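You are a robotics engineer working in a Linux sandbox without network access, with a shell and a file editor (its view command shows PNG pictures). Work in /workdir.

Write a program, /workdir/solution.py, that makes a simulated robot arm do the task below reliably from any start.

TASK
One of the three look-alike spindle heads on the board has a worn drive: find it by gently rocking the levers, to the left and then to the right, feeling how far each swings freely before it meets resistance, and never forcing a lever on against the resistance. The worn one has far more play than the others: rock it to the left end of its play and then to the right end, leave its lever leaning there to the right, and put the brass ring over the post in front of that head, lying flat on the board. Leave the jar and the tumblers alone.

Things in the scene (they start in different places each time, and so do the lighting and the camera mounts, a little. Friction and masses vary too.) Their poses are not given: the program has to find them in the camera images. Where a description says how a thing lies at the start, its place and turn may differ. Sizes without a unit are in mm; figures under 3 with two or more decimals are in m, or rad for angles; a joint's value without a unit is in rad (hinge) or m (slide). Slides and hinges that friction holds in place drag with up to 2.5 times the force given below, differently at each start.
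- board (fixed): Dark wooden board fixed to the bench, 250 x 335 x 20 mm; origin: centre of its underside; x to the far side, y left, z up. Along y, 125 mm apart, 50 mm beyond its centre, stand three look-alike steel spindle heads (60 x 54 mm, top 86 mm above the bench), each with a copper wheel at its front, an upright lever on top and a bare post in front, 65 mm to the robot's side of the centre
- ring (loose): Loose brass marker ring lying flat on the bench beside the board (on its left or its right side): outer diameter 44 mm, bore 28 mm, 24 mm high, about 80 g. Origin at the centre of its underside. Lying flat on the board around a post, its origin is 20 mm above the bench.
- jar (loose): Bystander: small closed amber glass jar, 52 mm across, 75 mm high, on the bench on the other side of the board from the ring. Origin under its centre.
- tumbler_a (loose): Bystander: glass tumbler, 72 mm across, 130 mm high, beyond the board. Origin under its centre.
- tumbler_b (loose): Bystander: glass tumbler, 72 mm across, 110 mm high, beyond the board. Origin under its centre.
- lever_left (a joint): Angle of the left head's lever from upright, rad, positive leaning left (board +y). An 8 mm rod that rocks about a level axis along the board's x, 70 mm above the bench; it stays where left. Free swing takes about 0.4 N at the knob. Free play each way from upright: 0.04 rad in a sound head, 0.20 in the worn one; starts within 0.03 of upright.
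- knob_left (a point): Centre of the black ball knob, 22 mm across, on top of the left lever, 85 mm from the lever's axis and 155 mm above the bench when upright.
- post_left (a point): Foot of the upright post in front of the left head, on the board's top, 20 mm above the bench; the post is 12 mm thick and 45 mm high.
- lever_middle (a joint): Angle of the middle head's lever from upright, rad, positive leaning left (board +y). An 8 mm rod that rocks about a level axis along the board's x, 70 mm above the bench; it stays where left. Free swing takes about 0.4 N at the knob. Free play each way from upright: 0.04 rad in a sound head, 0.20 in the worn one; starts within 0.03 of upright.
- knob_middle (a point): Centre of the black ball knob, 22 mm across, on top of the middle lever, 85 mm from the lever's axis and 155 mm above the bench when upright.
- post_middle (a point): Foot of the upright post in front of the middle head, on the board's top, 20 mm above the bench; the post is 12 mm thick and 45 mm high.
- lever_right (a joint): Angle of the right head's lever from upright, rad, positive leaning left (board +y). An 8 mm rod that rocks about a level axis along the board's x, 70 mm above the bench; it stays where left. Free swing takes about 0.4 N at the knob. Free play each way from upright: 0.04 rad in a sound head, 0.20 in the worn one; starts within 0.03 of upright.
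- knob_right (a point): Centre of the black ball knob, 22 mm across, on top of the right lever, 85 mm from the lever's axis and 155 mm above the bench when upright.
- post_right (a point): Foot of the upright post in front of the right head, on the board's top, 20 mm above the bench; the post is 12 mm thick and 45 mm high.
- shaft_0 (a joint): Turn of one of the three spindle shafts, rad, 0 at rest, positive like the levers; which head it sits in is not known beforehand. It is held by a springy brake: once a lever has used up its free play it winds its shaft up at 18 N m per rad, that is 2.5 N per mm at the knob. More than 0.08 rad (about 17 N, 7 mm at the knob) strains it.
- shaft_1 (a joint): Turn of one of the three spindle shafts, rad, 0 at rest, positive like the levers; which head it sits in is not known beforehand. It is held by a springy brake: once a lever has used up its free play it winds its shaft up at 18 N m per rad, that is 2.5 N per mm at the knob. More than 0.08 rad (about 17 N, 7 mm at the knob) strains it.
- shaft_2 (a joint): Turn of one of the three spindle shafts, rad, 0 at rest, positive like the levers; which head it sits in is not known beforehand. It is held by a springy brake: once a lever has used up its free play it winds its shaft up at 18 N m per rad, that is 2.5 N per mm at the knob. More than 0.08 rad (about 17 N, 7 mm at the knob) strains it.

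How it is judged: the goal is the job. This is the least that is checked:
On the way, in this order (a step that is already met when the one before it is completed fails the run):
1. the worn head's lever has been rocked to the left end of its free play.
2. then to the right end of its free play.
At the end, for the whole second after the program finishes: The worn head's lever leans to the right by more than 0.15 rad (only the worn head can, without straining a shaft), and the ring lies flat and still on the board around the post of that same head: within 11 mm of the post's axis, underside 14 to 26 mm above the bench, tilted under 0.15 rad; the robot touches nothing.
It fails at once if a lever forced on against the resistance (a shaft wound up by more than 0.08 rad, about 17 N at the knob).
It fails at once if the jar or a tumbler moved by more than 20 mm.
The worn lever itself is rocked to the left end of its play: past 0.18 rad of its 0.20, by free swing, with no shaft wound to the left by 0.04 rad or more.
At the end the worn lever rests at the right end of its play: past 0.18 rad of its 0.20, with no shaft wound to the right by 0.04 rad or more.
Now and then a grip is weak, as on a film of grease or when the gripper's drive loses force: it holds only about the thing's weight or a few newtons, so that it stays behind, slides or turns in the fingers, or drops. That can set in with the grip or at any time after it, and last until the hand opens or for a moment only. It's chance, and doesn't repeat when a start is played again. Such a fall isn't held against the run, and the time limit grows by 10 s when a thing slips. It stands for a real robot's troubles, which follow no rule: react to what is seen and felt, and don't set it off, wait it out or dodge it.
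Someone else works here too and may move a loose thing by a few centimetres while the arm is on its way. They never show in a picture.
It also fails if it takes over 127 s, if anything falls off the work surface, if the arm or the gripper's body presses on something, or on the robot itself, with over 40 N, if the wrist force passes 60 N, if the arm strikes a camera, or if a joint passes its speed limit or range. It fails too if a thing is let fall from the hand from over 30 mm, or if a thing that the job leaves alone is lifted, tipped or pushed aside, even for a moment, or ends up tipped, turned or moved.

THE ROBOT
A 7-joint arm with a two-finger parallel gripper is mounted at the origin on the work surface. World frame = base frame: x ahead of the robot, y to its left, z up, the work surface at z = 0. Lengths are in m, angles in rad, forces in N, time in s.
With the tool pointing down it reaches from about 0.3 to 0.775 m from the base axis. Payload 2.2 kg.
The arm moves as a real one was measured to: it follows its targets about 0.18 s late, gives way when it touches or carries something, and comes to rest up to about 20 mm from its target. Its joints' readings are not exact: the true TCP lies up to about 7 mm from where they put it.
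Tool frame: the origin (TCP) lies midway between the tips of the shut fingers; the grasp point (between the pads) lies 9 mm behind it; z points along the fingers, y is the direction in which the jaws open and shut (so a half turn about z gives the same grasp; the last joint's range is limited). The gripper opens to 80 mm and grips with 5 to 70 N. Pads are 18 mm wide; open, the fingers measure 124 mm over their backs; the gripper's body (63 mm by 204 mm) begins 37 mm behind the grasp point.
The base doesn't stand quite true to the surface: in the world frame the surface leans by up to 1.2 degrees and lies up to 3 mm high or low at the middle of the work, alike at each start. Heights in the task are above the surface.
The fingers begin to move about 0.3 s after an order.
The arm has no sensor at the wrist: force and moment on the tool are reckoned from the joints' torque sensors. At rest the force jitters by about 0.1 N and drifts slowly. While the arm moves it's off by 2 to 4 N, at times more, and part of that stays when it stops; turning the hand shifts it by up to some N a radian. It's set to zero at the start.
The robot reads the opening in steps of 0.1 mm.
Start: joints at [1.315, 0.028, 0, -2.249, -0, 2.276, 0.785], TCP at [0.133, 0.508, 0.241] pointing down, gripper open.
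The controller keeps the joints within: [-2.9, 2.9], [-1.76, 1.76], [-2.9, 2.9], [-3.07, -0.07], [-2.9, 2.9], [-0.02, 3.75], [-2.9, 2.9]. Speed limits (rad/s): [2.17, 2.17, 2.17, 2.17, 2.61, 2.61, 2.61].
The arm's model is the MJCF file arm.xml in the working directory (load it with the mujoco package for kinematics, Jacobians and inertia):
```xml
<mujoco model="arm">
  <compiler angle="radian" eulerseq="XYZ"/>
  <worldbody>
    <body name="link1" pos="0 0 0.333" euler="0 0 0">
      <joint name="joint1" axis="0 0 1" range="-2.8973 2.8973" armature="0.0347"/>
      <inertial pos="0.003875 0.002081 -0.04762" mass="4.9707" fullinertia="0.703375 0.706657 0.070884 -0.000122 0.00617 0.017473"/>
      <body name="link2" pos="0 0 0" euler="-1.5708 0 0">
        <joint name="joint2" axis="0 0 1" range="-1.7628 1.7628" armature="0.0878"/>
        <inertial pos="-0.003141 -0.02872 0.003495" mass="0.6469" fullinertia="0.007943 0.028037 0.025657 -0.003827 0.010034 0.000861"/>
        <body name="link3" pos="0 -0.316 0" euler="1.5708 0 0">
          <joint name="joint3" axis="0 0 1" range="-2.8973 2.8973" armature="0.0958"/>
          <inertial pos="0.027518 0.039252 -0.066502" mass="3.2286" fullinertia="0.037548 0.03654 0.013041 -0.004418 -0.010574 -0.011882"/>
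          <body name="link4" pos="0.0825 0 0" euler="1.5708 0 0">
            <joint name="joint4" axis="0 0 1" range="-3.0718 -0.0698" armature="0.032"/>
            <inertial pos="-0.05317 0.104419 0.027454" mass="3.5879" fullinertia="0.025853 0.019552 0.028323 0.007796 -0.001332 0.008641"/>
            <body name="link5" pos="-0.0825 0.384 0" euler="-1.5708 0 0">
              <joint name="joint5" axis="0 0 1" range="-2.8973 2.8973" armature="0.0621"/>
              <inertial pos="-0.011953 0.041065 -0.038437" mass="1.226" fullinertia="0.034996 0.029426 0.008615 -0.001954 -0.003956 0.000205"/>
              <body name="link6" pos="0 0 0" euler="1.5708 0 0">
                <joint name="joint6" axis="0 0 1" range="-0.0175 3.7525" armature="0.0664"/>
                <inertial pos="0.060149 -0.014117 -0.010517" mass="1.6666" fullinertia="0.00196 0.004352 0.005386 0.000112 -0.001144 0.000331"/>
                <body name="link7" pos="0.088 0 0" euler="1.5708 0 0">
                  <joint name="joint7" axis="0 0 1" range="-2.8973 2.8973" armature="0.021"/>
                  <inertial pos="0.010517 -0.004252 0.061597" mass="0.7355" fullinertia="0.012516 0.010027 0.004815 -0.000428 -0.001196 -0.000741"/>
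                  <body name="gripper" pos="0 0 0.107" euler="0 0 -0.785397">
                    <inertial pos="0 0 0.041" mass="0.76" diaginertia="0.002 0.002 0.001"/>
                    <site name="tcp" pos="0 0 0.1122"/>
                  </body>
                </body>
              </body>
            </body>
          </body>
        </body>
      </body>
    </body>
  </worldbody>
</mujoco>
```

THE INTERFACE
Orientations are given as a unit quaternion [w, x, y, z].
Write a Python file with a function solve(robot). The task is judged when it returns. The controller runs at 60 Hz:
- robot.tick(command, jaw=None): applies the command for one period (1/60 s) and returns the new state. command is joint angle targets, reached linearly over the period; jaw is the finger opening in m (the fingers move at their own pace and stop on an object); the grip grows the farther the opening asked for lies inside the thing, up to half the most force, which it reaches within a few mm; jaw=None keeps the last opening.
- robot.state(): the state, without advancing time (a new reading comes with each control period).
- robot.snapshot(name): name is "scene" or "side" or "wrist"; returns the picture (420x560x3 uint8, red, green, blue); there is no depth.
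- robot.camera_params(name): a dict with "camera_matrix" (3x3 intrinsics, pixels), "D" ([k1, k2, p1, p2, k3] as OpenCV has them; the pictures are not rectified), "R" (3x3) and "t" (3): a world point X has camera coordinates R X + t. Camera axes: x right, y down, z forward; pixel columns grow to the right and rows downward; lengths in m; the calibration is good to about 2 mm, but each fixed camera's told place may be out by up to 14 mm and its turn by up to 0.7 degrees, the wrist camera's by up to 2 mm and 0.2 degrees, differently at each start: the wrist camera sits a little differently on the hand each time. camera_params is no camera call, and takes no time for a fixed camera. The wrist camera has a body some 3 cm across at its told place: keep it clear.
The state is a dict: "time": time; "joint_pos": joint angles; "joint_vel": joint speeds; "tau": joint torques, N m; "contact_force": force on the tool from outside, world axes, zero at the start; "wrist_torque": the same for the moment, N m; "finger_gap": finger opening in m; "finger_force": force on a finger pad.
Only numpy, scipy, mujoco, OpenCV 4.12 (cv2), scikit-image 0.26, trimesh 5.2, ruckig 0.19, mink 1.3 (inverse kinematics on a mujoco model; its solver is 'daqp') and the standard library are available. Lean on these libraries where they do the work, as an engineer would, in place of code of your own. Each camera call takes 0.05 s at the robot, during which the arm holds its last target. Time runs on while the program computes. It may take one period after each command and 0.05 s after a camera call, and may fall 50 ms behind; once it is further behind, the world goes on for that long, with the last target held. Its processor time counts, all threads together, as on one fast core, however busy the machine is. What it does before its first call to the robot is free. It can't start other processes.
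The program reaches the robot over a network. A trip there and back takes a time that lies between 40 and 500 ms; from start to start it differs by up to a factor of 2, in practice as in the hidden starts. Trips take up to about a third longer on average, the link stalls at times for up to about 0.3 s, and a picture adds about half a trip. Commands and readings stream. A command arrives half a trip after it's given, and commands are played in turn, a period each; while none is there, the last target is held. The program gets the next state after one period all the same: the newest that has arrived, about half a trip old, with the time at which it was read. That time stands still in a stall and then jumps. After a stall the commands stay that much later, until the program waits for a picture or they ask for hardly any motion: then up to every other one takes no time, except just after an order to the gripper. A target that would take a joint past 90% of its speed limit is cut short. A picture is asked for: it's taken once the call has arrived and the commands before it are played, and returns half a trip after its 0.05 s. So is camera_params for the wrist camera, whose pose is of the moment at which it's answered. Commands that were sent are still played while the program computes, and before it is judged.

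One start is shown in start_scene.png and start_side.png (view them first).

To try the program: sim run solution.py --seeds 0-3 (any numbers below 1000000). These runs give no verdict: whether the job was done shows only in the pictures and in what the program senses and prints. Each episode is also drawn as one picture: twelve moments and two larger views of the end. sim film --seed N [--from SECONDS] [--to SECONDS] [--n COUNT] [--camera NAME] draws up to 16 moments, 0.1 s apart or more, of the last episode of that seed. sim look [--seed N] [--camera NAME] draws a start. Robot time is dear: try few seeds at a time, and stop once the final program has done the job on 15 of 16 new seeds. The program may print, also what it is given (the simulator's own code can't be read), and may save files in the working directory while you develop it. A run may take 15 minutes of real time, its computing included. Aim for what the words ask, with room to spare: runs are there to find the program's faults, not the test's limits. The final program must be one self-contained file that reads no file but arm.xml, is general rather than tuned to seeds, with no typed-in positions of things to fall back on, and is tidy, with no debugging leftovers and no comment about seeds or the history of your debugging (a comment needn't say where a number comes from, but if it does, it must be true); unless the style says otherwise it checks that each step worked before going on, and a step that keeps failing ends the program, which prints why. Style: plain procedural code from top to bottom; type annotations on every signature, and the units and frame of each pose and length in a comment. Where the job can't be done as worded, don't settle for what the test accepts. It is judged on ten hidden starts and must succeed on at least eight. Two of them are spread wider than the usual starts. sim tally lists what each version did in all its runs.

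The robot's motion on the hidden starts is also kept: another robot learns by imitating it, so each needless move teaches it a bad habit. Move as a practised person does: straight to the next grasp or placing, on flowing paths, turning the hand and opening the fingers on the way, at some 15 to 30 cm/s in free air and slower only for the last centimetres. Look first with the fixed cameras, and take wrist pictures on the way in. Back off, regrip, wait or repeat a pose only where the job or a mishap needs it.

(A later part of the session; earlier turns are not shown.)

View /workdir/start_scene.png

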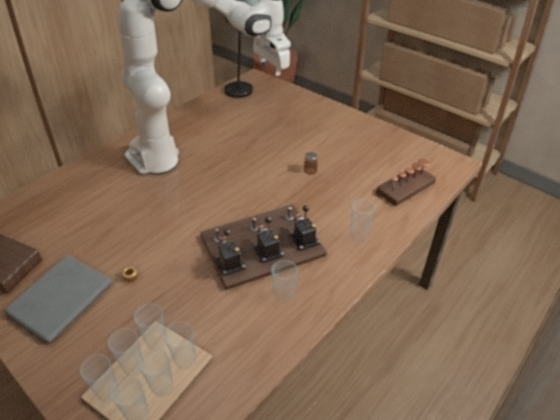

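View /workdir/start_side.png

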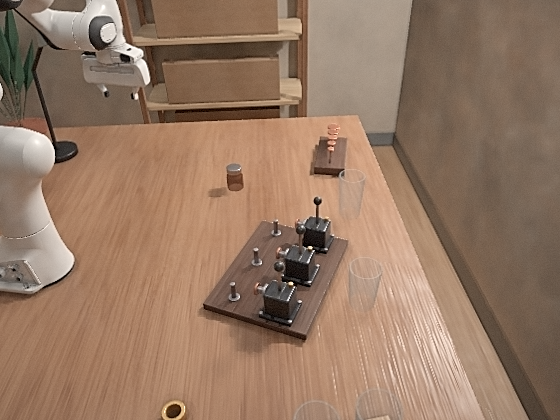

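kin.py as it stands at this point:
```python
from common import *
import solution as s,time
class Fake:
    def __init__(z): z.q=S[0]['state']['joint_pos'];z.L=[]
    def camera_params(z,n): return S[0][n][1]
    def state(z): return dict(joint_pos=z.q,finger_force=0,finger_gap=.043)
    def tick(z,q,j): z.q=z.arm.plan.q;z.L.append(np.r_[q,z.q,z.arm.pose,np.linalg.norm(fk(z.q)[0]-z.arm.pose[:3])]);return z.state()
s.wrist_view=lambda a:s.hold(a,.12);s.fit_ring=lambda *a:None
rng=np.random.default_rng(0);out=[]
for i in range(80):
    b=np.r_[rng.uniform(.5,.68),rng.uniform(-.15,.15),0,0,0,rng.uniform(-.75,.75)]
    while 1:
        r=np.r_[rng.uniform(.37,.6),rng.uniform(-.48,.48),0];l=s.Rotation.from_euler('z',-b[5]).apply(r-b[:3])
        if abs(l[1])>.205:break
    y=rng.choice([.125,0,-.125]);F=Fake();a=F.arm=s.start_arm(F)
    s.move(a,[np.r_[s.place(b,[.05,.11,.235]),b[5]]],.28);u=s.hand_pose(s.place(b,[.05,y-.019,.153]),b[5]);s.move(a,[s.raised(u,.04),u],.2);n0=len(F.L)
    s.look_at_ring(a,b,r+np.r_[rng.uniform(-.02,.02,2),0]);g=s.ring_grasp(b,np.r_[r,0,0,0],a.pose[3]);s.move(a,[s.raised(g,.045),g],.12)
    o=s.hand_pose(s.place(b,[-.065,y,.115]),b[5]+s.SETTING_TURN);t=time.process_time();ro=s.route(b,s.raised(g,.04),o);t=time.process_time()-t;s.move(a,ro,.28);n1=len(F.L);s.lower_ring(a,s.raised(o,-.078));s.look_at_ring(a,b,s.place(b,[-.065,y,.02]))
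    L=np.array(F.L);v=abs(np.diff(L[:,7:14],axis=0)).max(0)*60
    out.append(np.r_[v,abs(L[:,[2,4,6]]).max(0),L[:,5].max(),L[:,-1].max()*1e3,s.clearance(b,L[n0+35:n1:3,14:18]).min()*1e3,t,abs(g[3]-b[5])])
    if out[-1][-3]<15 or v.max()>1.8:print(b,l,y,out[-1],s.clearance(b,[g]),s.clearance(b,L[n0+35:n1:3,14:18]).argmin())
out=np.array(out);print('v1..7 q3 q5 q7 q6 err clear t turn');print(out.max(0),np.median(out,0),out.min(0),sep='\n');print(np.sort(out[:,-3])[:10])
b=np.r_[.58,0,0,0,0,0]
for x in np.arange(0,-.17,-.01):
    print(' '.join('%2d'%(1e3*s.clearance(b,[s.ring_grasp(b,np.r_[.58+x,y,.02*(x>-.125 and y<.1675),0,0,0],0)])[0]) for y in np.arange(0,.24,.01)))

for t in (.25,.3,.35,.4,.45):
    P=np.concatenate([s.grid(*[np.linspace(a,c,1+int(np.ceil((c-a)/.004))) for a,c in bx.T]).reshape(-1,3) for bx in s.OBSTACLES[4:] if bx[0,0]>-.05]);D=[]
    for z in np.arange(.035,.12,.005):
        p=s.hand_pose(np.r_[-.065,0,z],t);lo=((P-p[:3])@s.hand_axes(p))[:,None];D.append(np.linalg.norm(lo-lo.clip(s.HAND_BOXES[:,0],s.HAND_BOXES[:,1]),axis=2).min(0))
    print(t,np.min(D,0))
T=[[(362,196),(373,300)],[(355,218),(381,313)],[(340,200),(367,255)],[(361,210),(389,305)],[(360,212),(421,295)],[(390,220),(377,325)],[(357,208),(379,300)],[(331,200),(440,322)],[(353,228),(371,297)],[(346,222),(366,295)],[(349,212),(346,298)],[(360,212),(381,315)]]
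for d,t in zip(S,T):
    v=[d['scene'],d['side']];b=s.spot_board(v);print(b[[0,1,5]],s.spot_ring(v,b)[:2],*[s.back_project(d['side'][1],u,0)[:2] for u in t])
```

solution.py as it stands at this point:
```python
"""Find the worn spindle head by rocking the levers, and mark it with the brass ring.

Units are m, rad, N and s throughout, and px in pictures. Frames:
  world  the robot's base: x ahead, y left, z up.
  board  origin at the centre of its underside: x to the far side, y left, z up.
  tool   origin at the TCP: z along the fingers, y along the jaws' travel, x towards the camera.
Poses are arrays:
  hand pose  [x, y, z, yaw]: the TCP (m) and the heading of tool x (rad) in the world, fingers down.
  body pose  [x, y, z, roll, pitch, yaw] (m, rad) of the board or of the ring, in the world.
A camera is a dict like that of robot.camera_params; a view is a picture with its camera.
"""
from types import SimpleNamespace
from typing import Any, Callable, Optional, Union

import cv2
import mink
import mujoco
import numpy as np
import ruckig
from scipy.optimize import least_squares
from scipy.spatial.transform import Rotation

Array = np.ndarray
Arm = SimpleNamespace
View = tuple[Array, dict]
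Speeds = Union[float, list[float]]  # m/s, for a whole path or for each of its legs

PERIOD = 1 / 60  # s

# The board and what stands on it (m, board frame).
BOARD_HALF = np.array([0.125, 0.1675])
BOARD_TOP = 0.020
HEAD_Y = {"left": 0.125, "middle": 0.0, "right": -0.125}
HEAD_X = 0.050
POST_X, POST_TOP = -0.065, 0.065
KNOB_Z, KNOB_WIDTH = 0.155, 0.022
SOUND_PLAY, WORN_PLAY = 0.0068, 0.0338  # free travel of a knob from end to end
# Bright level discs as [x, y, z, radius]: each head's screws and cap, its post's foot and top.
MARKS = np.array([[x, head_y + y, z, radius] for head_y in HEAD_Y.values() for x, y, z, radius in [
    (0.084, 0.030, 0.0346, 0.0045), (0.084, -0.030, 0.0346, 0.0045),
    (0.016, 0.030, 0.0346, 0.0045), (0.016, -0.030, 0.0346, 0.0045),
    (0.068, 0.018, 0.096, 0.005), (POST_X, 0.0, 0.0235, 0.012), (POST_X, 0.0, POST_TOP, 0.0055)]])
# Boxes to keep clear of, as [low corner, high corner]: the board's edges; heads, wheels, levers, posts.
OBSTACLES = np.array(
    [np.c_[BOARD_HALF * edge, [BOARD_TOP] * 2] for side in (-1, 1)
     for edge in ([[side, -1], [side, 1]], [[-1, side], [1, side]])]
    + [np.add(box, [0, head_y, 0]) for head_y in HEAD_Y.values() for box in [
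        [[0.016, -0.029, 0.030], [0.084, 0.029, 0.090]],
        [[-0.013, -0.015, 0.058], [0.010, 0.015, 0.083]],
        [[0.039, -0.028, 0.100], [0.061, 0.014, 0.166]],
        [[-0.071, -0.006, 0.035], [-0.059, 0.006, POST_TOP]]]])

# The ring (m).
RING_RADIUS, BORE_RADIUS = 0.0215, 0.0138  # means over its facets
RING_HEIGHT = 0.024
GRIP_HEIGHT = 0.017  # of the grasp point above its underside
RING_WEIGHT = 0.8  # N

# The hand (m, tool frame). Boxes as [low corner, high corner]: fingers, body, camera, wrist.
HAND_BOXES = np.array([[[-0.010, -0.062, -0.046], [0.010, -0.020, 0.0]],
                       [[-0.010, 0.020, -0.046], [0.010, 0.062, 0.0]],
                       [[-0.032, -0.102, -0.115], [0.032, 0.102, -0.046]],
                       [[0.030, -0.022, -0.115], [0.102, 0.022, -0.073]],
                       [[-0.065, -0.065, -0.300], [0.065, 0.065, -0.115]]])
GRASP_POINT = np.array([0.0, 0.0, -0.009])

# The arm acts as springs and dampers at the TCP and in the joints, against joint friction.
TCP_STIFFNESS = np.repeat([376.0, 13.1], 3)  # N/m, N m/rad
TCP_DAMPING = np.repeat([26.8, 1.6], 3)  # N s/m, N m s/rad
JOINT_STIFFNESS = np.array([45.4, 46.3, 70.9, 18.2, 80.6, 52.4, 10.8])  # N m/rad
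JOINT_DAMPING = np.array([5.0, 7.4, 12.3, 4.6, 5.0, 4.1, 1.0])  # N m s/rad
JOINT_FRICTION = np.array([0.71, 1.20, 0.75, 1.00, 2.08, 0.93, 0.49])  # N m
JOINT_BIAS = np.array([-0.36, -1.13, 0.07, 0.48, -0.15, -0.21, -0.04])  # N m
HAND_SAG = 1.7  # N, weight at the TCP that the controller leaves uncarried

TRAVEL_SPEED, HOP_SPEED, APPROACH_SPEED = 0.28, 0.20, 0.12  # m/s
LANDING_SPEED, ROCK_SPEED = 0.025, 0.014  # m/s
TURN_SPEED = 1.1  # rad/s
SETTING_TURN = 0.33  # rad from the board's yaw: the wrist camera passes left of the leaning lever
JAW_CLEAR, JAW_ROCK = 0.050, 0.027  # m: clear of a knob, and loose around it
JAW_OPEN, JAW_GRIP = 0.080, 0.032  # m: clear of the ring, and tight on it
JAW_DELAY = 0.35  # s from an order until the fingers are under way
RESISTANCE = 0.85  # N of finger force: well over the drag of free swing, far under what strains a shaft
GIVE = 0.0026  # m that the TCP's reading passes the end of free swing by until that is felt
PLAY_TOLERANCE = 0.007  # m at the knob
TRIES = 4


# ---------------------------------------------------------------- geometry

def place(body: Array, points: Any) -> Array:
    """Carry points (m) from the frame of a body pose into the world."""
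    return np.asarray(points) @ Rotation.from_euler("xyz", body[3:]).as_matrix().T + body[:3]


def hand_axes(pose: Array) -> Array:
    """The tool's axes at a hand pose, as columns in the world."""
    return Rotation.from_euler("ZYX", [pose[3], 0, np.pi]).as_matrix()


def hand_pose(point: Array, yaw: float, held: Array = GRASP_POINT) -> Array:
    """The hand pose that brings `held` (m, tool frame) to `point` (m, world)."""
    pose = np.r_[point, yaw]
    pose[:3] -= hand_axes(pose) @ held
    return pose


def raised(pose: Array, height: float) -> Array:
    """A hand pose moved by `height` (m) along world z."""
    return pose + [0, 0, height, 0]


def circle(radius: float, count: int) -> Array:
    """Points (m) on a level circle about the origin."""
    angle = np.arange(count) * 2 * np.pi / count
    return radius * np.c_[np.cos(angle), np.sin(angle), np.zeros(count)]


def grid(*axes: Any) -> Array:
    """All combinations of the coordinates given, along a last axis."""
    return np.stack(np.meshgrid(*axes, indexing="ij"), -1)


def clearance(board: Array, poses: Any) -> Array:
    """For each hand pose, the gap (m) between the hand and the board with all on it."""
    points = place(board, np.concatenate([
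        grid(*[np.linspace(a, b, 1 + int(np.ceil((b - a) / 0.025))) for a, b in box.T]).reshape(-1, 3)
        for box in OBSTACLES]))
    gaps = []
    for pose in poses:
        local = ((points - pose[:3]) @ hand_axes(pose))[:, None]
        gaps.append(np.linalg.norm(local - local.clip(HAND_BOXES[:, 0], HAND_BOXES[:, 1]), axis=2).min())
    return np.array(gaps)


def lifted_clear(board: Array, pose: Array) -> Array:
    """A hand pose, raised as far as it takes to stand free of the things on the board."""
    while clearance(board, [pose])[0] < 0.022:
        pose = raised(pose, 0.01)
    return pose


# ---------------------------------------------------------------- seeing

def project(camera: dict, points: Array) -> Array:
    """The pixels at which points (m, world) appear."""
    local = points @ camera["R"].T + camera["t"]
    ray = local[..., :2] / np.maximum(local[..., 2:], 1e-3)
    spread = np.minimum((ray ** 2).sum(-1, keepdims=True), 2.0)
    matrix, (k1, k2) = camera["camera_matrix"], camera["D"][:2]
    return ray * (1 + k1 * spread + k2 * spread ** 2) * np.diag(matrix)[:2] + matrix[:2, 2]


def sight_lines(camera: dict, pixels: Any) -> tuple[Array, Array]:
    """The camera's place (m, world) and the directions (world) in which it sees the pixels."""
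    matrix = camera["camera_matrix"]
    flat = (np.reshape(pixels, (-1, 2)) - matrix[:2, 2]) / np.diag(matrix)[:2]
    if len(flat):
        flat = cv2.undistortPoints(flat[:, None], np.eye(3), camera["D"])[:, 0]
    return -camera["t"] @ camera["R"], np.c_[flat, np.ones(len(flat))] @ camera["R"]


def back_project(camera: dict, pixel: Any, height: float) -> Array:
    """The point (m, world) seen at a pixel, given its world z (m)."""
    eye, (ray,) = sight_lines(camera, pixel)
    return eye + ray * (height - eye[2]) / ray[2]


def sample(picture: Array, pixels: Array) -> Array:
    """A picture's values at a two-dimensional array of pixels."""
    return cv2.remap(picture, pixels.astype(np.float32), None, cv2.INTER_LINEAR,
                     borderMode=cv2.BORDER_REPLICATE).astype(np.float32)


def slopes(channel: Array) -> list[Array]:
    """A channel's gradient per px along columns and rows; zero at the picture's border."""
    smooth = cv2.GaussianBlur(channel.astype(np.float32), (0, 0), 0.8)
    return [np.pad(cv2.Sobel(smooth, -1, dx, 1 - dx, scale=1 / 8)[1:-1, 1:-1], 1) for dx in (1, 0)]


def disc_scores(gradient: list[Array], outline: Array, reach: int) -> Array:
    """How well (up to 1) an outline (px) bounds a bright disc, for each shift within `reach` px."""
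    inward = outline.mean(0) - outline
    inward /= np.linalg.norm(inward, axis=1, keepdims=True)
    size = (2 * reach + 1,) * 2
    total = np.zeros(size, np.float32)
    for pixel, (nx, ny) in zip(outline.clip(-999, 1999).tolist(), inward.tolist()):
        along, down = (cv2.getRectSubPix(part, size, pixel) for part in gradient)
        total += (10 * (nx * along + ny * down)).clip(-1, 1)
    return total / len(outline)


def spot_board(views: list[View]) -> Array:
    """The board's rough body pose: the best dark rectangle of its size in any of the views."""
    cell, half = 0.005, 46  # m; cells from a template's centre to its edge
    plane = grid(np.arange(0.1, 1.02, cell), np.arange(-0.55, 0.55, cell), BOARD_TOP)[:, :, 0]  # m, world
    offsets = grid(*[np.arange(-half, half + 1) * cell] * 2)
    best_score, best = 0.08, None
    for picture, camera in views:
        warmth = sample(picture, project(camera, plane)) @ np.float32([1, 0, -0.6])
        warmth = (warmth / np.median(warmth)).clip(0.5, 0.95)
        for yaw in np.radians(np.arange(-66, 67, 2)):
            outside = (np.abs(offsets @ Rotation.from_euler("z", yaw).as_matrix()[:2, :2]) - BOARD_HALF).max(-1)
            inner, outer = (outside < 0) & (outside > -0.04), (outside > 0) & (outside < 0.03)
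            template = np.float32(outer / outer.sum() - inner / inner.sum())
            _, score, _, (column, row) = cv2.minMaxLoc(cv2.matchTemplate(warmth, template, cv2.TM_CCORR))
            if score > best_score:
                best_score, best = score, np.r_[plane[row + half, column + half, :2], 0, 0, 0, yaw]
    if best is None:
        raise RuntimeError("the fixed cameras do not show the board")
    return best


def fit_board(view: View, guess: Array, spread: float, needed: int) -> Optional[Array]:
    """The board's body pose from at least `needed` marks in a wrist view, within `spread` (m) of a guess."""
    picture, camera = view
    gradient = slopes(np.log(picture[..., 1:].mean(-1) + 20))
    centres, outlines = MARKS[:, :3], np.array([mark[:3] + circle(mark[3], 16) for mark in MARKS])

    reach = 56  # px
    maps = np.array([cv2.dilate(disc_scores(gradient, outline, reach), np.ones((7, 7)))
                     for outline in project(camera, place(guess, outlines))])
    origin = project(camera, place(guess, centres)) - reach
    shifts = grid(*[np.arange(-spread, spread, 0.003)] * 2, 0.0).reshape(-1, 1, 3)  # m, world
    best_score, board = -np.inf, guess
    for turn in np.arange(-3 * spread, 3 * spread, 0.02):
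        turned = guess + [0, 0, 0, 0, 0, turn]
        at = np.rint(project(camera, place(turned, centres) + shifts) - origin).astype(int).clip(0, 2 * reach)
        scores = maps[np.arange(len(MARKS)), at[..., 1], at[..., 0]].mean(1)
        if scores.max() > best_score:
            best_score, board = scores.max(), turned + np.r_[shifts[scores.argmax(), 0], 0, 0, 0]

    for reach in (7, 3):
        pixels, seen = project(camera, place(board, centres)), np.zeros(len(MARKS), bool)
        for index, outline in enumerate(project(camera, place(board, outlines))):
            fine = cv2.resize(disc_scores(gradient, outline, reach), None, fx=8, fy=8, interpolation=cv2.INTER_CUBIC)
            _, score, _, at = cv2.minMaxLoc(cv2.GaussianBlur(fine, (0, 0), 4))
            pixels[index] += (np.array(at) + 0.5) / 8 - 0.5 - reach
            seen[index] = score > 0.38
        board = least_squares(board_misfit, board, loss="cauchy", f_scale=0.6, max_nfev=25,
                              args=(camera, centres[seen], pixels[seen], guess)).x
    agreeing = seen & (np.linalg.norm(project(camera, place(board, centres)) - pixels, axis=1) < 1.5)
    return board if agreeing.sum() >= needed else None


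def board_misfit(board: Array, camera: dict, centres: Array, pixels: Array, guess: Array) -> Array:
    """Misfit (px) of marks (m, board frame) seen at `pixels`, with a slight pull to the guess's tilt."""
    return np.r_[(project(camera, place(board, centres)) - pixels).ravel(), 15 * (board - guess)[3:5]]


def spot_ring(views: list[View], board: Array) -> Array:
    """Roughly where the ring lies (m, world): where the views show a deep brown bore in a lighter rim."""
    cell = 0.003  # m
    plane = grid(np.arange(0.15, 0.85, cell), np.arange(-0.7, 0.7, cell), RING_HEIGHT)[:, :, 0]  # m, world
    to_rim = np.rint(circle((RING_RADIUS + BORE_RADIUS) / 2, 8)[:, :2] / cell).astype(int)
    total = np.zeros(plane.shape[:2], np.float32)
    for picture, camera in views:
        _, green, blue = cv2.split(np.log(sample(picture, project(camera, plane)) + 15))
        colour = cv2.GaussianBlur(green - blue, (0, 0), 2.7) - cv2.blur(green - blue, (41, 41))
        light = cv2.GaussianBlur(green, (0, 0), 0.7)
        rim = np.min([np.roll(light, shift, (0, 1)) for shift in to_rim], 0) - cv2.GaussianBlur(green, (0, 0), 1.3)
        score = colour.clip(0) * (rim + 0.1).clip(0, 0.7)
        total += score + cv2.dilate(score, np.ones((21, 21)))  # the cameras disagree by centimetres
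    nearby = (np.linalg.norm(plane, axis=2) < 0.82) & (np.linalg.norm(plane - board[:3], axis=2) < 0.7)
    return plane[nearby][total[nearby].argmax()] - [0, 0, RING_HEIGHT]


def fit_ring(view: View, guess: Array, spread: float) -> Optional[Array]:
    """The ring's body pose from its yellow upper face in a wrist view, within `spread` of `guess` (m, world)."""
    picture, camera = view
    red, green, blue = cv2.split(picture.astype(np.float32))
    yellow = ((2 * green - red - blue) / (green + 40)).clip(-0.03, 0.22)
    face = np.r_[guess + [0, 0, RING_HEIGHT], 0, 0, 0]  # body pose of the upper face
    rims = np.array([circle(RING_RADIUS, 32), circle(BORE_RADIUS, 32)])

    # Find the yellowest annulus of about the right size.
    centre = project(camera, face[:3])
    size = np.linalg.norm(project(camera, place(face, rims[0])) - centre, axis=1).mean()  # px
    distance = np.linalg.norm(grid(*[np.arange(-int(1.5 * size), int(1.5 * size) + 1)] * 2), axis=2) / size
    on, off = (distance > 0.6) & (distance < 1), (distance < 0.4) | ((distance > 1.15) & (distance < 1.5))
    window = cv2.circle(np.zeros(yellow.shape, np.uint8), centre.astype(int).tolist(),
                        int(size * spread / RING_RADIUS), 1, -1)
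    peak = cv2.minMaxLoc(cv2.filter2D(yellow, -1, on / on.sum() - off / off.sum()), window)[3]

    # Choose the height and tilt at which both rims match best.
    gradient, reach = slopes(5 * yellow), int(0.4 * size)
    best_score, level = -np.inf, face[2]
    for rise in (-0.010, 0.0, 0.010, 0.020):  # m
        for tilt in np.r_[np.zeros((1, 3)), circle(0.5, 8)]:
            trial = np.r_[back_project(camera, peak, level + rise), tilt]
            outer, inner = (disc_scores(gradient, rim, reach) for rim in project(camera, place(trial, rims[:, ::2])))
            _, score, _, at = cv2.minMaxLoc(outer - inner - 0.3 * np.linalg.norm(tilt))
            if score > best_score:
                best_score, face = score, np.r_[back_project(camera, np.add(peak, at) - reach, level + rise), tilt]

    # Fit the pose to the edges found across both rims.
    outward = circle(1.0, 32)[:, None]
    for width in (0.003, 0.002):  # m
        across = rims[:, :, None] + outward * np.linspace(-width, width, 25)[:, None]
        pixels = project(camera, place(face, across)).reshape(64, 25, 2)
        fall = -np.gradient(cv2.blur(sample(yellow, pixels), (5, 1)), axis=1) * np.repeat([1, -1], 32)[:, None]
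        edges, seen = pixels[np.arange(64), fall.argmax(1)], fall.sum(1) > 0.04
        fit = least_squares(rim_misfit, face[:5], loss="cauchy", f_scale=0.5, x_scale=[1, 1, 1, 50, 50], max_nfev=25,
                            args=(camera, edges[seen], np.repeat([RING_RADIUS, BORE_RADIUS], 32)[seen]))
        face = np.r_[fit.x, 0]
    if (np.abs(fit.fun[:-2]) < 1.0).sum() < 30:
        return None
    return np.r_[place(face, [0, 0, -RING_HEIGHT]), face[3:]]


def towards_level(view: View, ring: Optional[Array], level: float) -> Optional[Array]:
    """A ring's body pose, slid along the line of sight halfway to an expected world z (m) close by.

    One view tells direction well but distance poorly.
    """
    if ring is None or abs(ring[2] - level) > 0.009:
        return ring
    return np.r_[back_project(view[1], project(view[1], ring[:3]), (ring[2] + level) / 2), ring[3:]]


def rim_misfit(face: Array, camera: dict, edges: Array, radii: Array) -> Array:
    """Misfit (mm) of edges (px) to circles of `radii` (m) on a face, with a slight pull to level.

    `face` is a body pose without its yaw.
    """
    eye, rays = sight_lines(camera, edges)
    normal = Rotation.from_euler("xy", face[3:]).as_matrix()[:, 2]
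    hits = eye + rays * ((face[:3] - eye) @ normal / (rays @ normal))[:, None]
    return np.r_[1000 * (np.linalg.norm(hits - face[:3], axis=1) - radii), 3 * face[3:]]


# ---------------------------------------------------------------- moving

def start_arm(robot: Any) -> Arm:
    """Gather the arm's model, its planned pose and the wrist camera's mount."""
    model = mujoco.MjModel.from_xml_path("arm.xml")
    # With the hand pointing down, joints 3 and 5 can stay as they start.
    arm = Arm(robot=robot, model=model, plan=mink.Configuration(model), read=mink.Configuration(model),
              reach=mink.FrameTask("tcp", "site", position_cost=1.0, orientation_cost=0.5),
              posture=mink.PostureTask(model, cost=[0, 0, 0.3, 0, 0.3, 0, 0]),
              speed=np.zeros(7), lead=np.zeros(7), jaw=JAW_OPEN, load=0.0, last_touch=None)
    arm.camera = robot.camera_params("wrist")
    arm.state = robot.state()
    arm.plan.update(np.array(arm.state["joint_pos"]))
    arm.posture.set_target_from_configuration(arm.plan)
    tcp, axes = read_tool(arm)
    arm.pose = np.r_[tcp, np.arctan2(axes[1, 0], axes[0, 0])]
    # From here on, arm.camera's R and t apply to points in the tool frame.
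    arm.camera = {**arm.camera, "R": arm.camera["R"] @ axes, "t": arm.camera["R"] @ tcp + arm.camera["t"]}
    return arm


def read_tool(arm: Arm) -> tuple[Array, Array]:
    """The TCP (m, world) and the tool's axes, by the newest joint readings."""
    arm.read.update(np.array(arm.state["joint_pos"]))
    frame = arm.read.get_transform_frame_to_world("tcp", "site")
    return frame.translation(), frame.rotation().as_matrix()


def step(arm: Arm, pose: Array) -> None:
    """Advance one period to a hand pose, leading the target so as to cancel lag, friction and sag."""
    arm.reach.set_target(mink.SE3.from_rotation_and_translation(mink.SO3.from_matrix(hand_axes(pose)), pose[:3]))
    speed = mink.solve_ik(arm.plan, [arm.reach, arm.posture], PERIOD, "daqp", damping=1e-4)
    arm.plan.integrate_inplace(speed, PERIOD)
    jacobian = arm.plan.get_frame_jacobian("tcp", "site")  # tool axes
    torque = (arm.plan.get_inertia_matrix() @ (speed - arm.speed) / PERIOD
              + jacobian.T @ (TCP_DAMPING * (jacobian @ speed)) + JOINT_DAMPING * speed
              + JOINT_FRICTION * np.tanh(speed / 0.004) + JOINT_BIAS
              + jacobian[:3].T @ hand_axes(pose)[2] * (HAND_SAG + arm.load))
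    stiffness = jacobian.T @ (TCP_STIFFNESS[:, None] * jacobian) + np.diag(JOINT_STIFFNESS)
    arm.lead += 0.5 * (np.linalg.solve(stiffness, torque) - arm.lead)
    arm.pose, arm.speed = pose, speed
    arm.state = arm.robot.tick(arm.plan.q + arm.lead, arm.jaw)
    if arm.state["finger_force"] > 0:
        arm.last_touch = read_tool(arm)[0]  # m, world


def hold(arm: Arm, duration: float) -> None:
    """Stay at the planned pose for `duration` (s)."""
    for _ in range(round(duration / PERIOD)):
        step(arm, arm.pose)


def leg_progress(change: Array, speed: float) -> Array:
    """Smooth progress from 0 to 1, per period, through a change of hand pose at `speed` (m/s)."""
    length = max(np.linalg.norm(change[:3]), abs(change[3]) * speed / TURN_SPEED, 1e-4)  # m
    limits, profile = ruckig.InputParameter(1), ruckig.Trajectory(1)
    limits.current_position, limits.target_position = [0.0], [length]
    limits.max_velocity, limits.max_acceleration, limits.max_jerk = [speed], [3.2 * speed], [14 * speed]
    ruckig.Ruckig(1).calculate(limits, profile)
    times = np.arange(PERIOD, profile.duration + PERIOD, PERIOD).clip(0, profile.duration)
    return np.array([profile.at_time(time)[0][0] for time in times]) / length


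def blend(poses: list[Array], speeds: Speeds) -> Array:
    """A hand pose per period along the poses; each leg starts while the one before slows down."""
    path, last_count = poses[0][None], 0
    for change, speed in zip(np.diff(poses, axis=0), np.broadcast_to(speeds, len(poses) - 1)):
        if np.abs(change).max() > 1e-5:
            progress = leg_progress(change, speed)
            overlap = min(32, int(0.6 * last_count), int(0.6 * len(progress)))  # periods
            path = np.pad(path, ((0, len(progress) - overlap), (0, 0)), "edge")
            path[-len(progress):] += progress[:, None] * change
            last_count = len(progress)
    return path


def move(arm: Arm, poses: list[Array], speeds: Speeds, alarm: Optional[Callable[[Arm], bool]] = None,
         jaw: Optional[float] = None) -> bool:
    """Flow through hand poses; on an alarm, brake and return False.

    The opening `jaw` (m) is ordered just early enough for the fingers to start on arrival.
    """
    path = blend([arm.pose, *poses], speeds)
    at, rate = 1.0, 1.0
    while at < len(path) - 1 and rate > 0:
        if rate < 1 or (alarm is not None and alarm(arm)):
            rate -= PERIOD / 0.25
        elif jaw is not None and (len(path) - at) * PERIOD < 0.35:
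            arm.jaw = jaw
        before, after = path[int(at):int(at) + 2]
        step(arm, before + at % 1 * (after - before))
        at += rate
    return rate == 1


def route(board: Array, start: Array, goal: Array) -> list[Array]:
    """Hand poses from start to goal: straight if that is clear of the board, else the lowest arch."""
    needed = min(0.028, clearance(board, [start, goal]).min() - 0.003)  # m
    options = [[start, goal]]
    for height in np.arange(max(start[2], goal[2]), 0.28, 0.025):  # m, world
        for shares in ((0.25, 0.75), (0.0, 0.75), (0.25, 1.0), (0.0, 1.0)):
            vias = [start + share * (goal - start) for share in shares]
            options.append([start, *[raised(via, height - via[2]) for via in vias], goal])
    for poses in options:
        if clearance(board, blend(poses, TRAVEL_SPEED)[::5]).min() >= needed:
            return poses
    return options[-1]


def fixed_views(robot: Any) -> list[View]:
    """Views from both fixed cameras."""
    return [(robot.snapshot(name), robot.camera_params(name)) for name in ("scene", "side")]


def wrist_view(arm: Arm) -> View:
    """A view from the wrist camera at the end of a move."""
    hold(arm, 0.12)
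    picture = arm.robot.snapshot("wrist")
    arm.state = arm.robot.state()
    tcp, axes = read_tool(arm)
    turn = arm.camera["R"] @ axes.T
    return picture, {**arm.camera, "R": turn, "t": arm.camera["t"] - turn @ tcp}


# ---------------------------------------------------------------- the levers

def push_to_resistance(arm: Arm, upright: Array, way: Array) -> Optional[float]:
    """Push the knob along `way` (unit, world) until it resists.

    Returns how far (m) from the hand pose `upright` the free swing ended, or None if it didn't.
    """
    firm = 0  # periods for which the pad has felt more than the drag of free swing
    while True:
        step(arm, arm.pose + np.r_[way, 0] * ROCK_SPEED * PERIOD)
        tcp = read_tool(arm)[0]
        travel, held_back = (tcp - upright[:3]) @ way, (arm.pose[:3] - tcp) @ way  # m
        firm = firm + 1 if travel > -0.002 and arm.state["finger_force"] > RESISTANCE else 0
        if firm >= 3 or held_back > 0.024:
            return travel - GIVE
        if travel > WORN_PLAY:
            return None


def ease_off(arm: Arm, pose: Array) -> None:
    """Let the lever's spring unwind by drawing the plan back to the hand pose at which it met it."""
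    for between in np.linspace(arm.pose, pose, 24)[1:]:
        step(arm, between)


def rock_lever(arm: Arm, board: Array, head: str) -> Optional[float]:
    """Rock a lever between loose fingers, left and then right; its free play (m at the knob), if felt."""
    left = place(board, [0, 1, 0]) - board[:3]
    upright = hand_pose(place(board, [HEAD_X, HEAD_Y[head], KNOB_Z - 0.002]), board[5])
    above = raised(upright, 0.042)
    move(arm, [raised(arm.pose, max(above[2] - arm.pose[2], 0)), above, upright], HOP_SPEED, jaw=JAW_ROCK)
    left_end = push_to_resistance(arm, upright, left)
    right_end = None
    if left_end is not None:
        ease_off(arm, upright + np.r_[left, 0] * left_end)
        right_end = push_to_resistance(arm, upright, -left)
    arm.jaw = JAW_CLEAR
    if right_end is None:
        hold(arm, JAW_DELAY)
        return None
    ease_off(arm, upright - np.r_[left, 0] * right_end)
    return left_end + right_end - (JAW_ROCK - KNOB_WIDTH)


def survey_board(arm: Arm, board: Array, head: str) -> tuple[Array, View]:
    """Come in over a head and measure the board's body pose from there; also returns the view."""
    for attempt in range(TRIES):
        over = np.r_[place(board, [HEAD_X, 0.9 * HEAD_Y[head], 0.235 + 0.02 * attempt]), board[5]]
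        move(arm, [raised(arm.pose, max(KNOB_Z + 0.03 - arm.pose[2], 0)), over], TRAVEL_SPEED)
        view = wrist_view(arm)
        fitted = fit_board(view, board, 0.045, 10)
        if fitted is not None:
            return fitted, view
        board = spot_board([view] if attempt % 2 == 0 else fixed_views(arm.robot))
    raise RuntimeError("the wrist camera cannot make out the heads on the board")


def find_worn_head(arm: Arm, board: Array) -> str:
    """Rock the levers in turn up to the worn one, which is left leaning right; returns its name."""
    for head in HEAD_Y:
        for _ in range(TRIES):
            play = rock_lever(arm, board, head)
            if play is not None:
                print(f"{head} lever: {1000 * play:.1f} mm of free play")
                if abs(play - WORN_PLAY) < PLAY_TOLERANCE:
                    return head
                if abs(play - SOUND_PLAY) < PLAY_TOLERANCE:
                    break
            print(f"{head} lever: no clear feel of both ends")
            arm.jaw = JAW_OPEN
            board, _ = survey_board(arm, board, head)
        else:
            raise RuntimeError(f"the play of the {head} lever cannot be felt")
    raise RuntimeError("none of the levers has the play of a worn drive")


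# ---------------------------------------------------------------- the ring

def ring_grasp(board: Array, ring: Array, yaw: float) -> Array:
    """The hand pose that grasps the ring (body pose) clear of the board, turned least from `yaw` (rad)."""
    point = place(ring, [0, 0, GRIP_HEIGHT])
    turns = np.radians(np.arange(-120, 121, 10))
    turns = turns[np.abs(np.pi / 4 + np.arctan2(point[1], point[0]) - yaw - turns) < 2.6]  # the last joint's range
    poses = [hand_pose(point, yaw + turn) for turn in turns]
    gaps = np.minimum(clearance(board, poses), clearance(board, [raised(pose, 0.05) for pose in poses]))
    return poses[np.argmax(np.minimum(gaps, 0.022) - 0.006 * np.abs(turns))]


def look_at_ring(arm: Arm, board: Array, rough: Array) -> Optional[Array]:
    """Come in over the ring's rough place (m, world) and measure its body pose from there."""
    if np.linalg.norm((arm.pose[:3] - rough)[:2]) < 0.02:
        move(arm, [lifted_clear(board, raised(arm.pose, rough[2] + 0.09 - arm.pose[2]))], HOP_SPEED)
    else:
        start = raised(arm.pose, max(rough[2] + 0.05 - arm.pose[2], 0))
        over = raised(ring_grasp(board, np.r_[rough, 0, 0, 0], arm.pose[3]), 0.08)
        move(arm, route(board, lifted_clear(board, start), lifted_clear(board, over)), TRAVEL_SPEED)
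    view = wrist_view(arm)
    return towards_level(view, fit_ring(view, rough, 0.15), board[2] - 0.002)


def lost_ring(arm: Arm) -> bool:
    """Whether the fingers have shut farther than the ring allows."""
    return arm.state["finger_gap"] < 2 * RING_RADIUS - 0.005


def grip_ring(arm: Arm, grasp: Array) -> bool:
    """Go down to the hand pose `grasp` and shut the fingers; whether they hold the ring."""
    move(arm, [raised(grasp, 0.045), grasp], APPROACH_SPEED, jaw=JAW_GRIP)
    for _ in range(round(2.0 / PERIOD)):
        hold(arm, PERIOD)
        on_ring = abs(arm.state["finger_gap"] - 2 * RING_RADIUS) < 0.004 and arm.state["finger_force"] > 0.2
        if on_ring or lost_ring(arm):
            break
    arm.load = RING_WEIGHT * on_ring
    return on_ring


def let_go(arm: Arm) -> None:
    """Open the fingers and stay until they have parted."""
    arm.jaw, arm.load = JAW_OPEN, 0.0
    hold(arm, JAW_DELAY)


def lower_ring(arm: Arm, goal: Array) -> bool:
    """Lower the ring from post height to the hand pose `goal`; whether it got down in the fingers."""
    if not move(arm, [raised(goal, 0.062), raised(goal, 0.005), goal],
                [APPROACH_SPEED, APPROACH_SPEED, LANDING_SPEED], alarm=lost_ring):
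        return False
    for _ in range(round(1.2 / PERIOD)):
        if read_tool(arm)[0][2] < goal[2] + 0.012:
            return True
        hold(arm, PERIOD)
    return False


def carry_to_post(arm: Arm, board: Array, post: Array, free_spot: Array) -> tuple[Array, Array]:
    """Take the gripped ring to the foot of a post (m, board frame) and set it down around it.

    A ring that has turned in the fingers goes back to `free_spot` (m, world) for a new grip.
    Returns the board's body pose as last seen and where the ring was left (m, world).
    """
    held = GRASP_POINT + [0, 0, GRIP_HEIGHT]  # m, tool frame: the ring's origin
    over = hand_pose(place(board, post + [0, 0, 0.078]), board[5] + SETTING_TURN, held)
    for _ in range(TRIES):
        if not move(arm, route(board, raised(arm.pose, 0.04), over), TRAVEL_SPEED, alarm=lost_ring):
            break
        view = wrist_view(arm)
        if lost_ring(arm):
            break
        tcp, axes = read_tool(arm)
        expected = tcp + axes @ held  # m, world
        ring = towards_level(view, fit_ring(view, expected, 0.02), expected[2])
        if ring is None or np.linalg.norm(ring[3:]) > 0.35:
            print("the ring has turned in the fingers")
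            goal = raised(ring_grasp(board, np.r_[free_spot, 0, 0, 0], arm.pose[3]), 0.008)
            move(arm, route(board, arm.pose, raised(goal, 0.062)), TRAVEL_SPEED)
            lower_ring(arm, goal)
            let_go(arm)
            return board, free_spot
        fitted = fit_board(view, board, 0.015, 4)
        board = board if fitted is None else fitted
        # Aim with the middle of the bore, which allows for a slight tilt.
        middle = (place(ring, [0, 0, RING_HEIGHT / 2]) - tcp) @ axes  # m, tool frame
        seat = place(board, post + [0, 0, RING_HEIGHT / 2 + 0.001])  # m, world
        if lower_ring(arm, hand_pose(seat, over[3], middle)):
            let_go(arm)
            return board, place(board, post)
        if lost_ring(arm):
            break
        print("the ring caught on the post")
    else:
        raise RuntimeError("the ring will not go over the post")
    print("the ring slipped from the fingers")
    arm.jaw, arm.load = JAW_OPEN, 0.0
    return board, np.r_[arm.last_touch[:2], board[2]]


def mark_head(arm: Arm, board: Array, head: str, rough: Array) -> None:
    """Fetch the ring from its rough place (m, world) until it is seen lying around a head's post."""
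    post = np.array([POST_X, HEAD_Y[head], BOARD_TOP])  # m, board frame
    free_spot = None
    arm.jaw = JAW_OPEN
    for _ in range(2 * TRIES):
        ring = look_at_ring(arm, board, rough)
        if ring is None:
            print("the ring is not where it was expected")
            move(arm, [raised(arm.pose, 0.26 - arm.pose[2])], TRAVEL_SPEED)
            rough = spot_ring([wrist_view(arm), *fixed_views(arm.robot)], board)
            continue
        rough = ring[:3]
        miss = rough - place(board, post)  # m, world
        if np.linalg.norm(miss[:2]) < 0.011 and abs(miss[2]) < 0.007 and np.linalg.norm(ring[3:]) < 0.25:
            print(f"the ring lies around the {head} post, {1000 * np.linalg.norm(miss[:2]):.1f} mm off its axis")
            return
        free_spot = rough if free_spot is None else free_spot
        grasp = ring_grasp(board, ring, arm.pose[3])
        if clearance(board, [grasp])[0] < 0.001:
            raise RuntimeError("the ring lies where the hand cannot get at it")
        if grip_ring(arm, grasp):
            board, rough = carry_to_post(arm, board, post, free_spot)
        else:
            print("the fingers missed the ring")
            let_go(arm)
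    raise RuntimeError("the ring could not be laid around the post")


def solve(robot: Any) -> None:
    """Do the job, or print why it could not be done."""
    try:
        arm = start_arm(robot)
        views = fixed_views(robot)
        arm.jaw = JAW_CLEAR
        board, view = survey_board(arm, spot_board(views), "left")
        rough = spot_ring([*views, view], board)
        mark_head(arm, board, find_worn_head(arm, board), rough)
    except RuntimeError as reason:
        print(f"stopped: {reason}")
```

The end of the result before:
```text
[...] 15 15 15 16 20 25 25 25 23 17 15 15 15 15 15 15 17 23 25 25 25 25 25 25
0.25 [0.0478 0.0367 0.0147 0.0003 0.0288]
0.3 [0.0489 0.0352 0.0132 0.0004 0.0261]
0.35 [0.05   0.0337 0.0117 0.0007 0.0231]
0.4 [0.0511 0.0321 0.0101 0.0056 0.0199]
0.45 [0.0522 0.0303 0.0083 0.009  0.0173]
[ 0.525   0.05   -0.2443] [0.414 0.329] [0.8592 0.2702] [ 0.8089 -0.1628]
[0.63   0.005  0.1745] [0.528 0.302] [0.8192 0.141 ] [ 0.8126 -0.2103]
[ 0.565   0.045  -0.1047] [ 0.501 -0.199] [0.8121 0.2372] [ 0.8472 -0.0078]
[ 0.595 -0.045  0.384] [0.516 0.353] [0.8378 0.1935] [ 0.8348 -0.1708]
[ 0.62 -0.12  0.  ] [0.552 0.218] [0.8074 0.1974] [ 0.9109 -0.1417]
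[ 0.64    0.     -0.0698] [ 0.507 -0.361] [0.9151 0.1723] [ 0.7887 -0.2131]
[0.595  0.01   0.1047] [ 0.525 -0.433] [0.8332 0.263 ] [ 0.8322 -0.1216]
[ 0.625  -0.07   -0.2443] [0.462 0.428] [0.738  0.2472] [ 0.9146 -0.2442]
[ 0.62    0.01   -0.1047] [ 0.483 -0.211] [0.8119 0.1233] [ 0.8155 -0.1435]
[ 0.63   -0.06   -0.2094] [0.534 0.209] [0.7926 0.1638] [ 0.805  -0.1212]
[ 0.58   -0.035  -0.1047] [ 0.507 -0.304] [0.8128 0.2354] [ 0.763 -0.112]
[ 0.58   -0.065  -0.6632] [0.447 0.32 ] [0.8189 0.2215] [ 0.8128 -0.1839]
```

```bash
cd /workdir; python - <<'E'
s=open('solution.py').read()
def R(a,b):
    global s
    assert s.count(a)==1,a
    s=s.replace(a,b)
R("[[-0.065, -0.065, -0.300], [0.065, 0.065, -0.115]]","[[-0.046, -0.046, -0.300], [0.090, 0.046, -0.115]]")
R("    needed = min(0.028, clearance(board, [start, goal]).min() - 0.003)  # m\n","    ends = np.array([start, goal])\n    end_gaps = clearance(board, ends) - 0.003  # m\n")
R("""        if clearance(board, blend(poses, TRAVEL_SPEED)[::5]).min() >= needed:
""","""        path = blend(poses, TRAVEL_SPEED)[::5]
        # The gap needed (m) narrows towards an end that is itself in a tight spot.
        needed = (end_gaps + 0.2 * np.linalg.norm(path[:, None, :3] - ends[:, :3], axis=2)).min(1)
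        if (clearance(board, path) >= np.minimum(needed, 0.028)).all():
""")
R("SETTING_TURN = 0.33","SETTING_TURN = 0.35")
open('solution.py','w').write(s)
k=open('kin.py').read().replace("[-3]<15","[-3]<9");k=k[:k.index("b=np.r_[.58")].replace("abs(g[3]-b[5])])","L[n1-60:n1,16].max()])");open('kin.py','w').write(k)
E
python kin.py; cat solution.py rec.txt > dev.py; cat dev.py drop.txt > dev_drop.py; sim run dev.py --seeds 20-21;  sim run dev_drop.py --seeds 26-29
```

```text
[ 0.6676 -0.1378  0.      0.      0.      0.348 ] [-0.2543 -0.2427  0.    ] -0.125 [ 0.6122  1.8974  0.      3.2155  0.      1.3313  0.3537  0.0134  0.0062  0.7853  2.4747  0.6183 12.7154  0.0035  0.106 ] [0.0855] 93
[ 0.5274 -0.0902  0.      0.      0.     -0.1016] [-0.0188 -0.2059  0.    ] -0.125 [0.6338 0.577  0.0001 0.5927 0.     0.5983 1.0798 0.0151 0.0058 2.1281 2.8223 0.0223 0.     0.0698 0.206 ] [0.0163] 38
v1..7 q3 q5 q7 q6 err clear t turn
[ 0.6915  1.8974  0.0001  3.2155  0.0001  1.3313  1.1632  0.0171  0.0094  2.1411  3.0095  0.6183 13.0968  0.0936  0.206 ]
[ 0.5907  0.6013  0.0001  0.7127  0.      0.4564  0.6528  0.015   0.0068  1.149   2.7644  0.0287 13.0197  0.0214  0.131 ]
[0.5433 0.4332 0.     0.3996 0.     0.3153 0.3462 0.0133 0.0058 0.7851 2.4169 0.0158 0.     0.0035 0.106 ]
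[ 0.     12.6123 12.6135 12.7154 12.8371 12.842  12.8553 12.8814 12.8899 12.8949]
seed 20: ran (40.16 s, 0.27 s of it while the program computed)
  peaks (forces smoothed over 0.04 s; joint_speed as a share of its limit): {'wrist_N': 5.33, 'joint_speed': 0.37}; upsets: ['ring was moved 26 mm at 24.5 s']
  printed:
    left lever: 6.4 mm of free play
    middle lever: 6.4 mm of free play
    right lever: 33.0 mm of free play
    the ring lies around the right post, 1.7 mm off its axis
    done at 36.5833
    key 67308
seed 21: ran (35.27 s, 0.36 s of it while the program computed)
  peaks (forces smoothed over 0.04 s; joint_speed as a share of its limit): {'wrist_N': 5.28, 'joint_speed': 0.37}
  printed:
    left lever: 6.5 mm of free play
    middle lever: 33.3 mm of free play
    the ring lies around the middle post, 2.6 mm off its axis
    done at 31.8167
    key 37967
seed 20 drawn, picture: /workdir/pics/film_35_20.png
seed 21 drawn, picture: /workdir/pics/film_35_21.png
2 run
seed 26: ran (25.3 s, 0.36 s of it while the program computed)
  peaks (forces smoothed over 0.04 s; joint_speed as a share of its limit): {'wrist_N': 1.62, 'joint_speed': 0.32}
  printed:
    middle 0.8392637485188612
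    the ring slipped from the fingers
    the ring lies around the middle post, 2.0 mm off its axis
    done at 23.7667
    key 81937
seed 27: ran (14.17 s, 0.28 s of it while the program computed)
  peaks (forces smoothed over 0.04 s; joint_speed as a share of its limit): {'wrist_N': 1.61, 'joint_speed': 0.38}; upsets: ['ring was moved 32 mm at 6.0 s']
  printed:
    right 0.30142567728008995
    the ring slipped from the fingers
    the ring lies around the right post, 8.2 mm off its axis
    done at 12.6583
    key 53845
seed 28: ran (26.44 s, 0.37 s of it while the program computed)
  peaks (forces smoothed over 0.04 s; joint_speed as a share of its limit): {'wrist_N': 1.92, 'joint_speed': 0.27}
  printed:
    middle 0.937637836283109
    the ring slipped from the fingers
    the ring lies around the middle post, 2.5 mm off its axis
    done at 24.8667
    key 58829
seed 29: ran (23.0 s, 0.36 s of it while the program computed)
  peaks (forces smoothed over 0.04 s; joint_speed as a share of its limit): {'wrist_N': 1.43, 'joint_speed': 0.3}
  printed:
    middle 0.9347567813278084
    the ring slipped from the fingers
    the ring lies around the middle post, 2.3 mm off its axis
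    done at 21.4583
    key 68032
seed 26 drawn, picture: /workdir/pics/film_39_26.png
seed 27 drawn, picture: /workdir/pics/film_39_27.png
seed 28 drawn, picture: /workdir/pics/film_39_28.png
seed 29 drawn, picture: /workdir/pics/film_39_29.png
4 run
```

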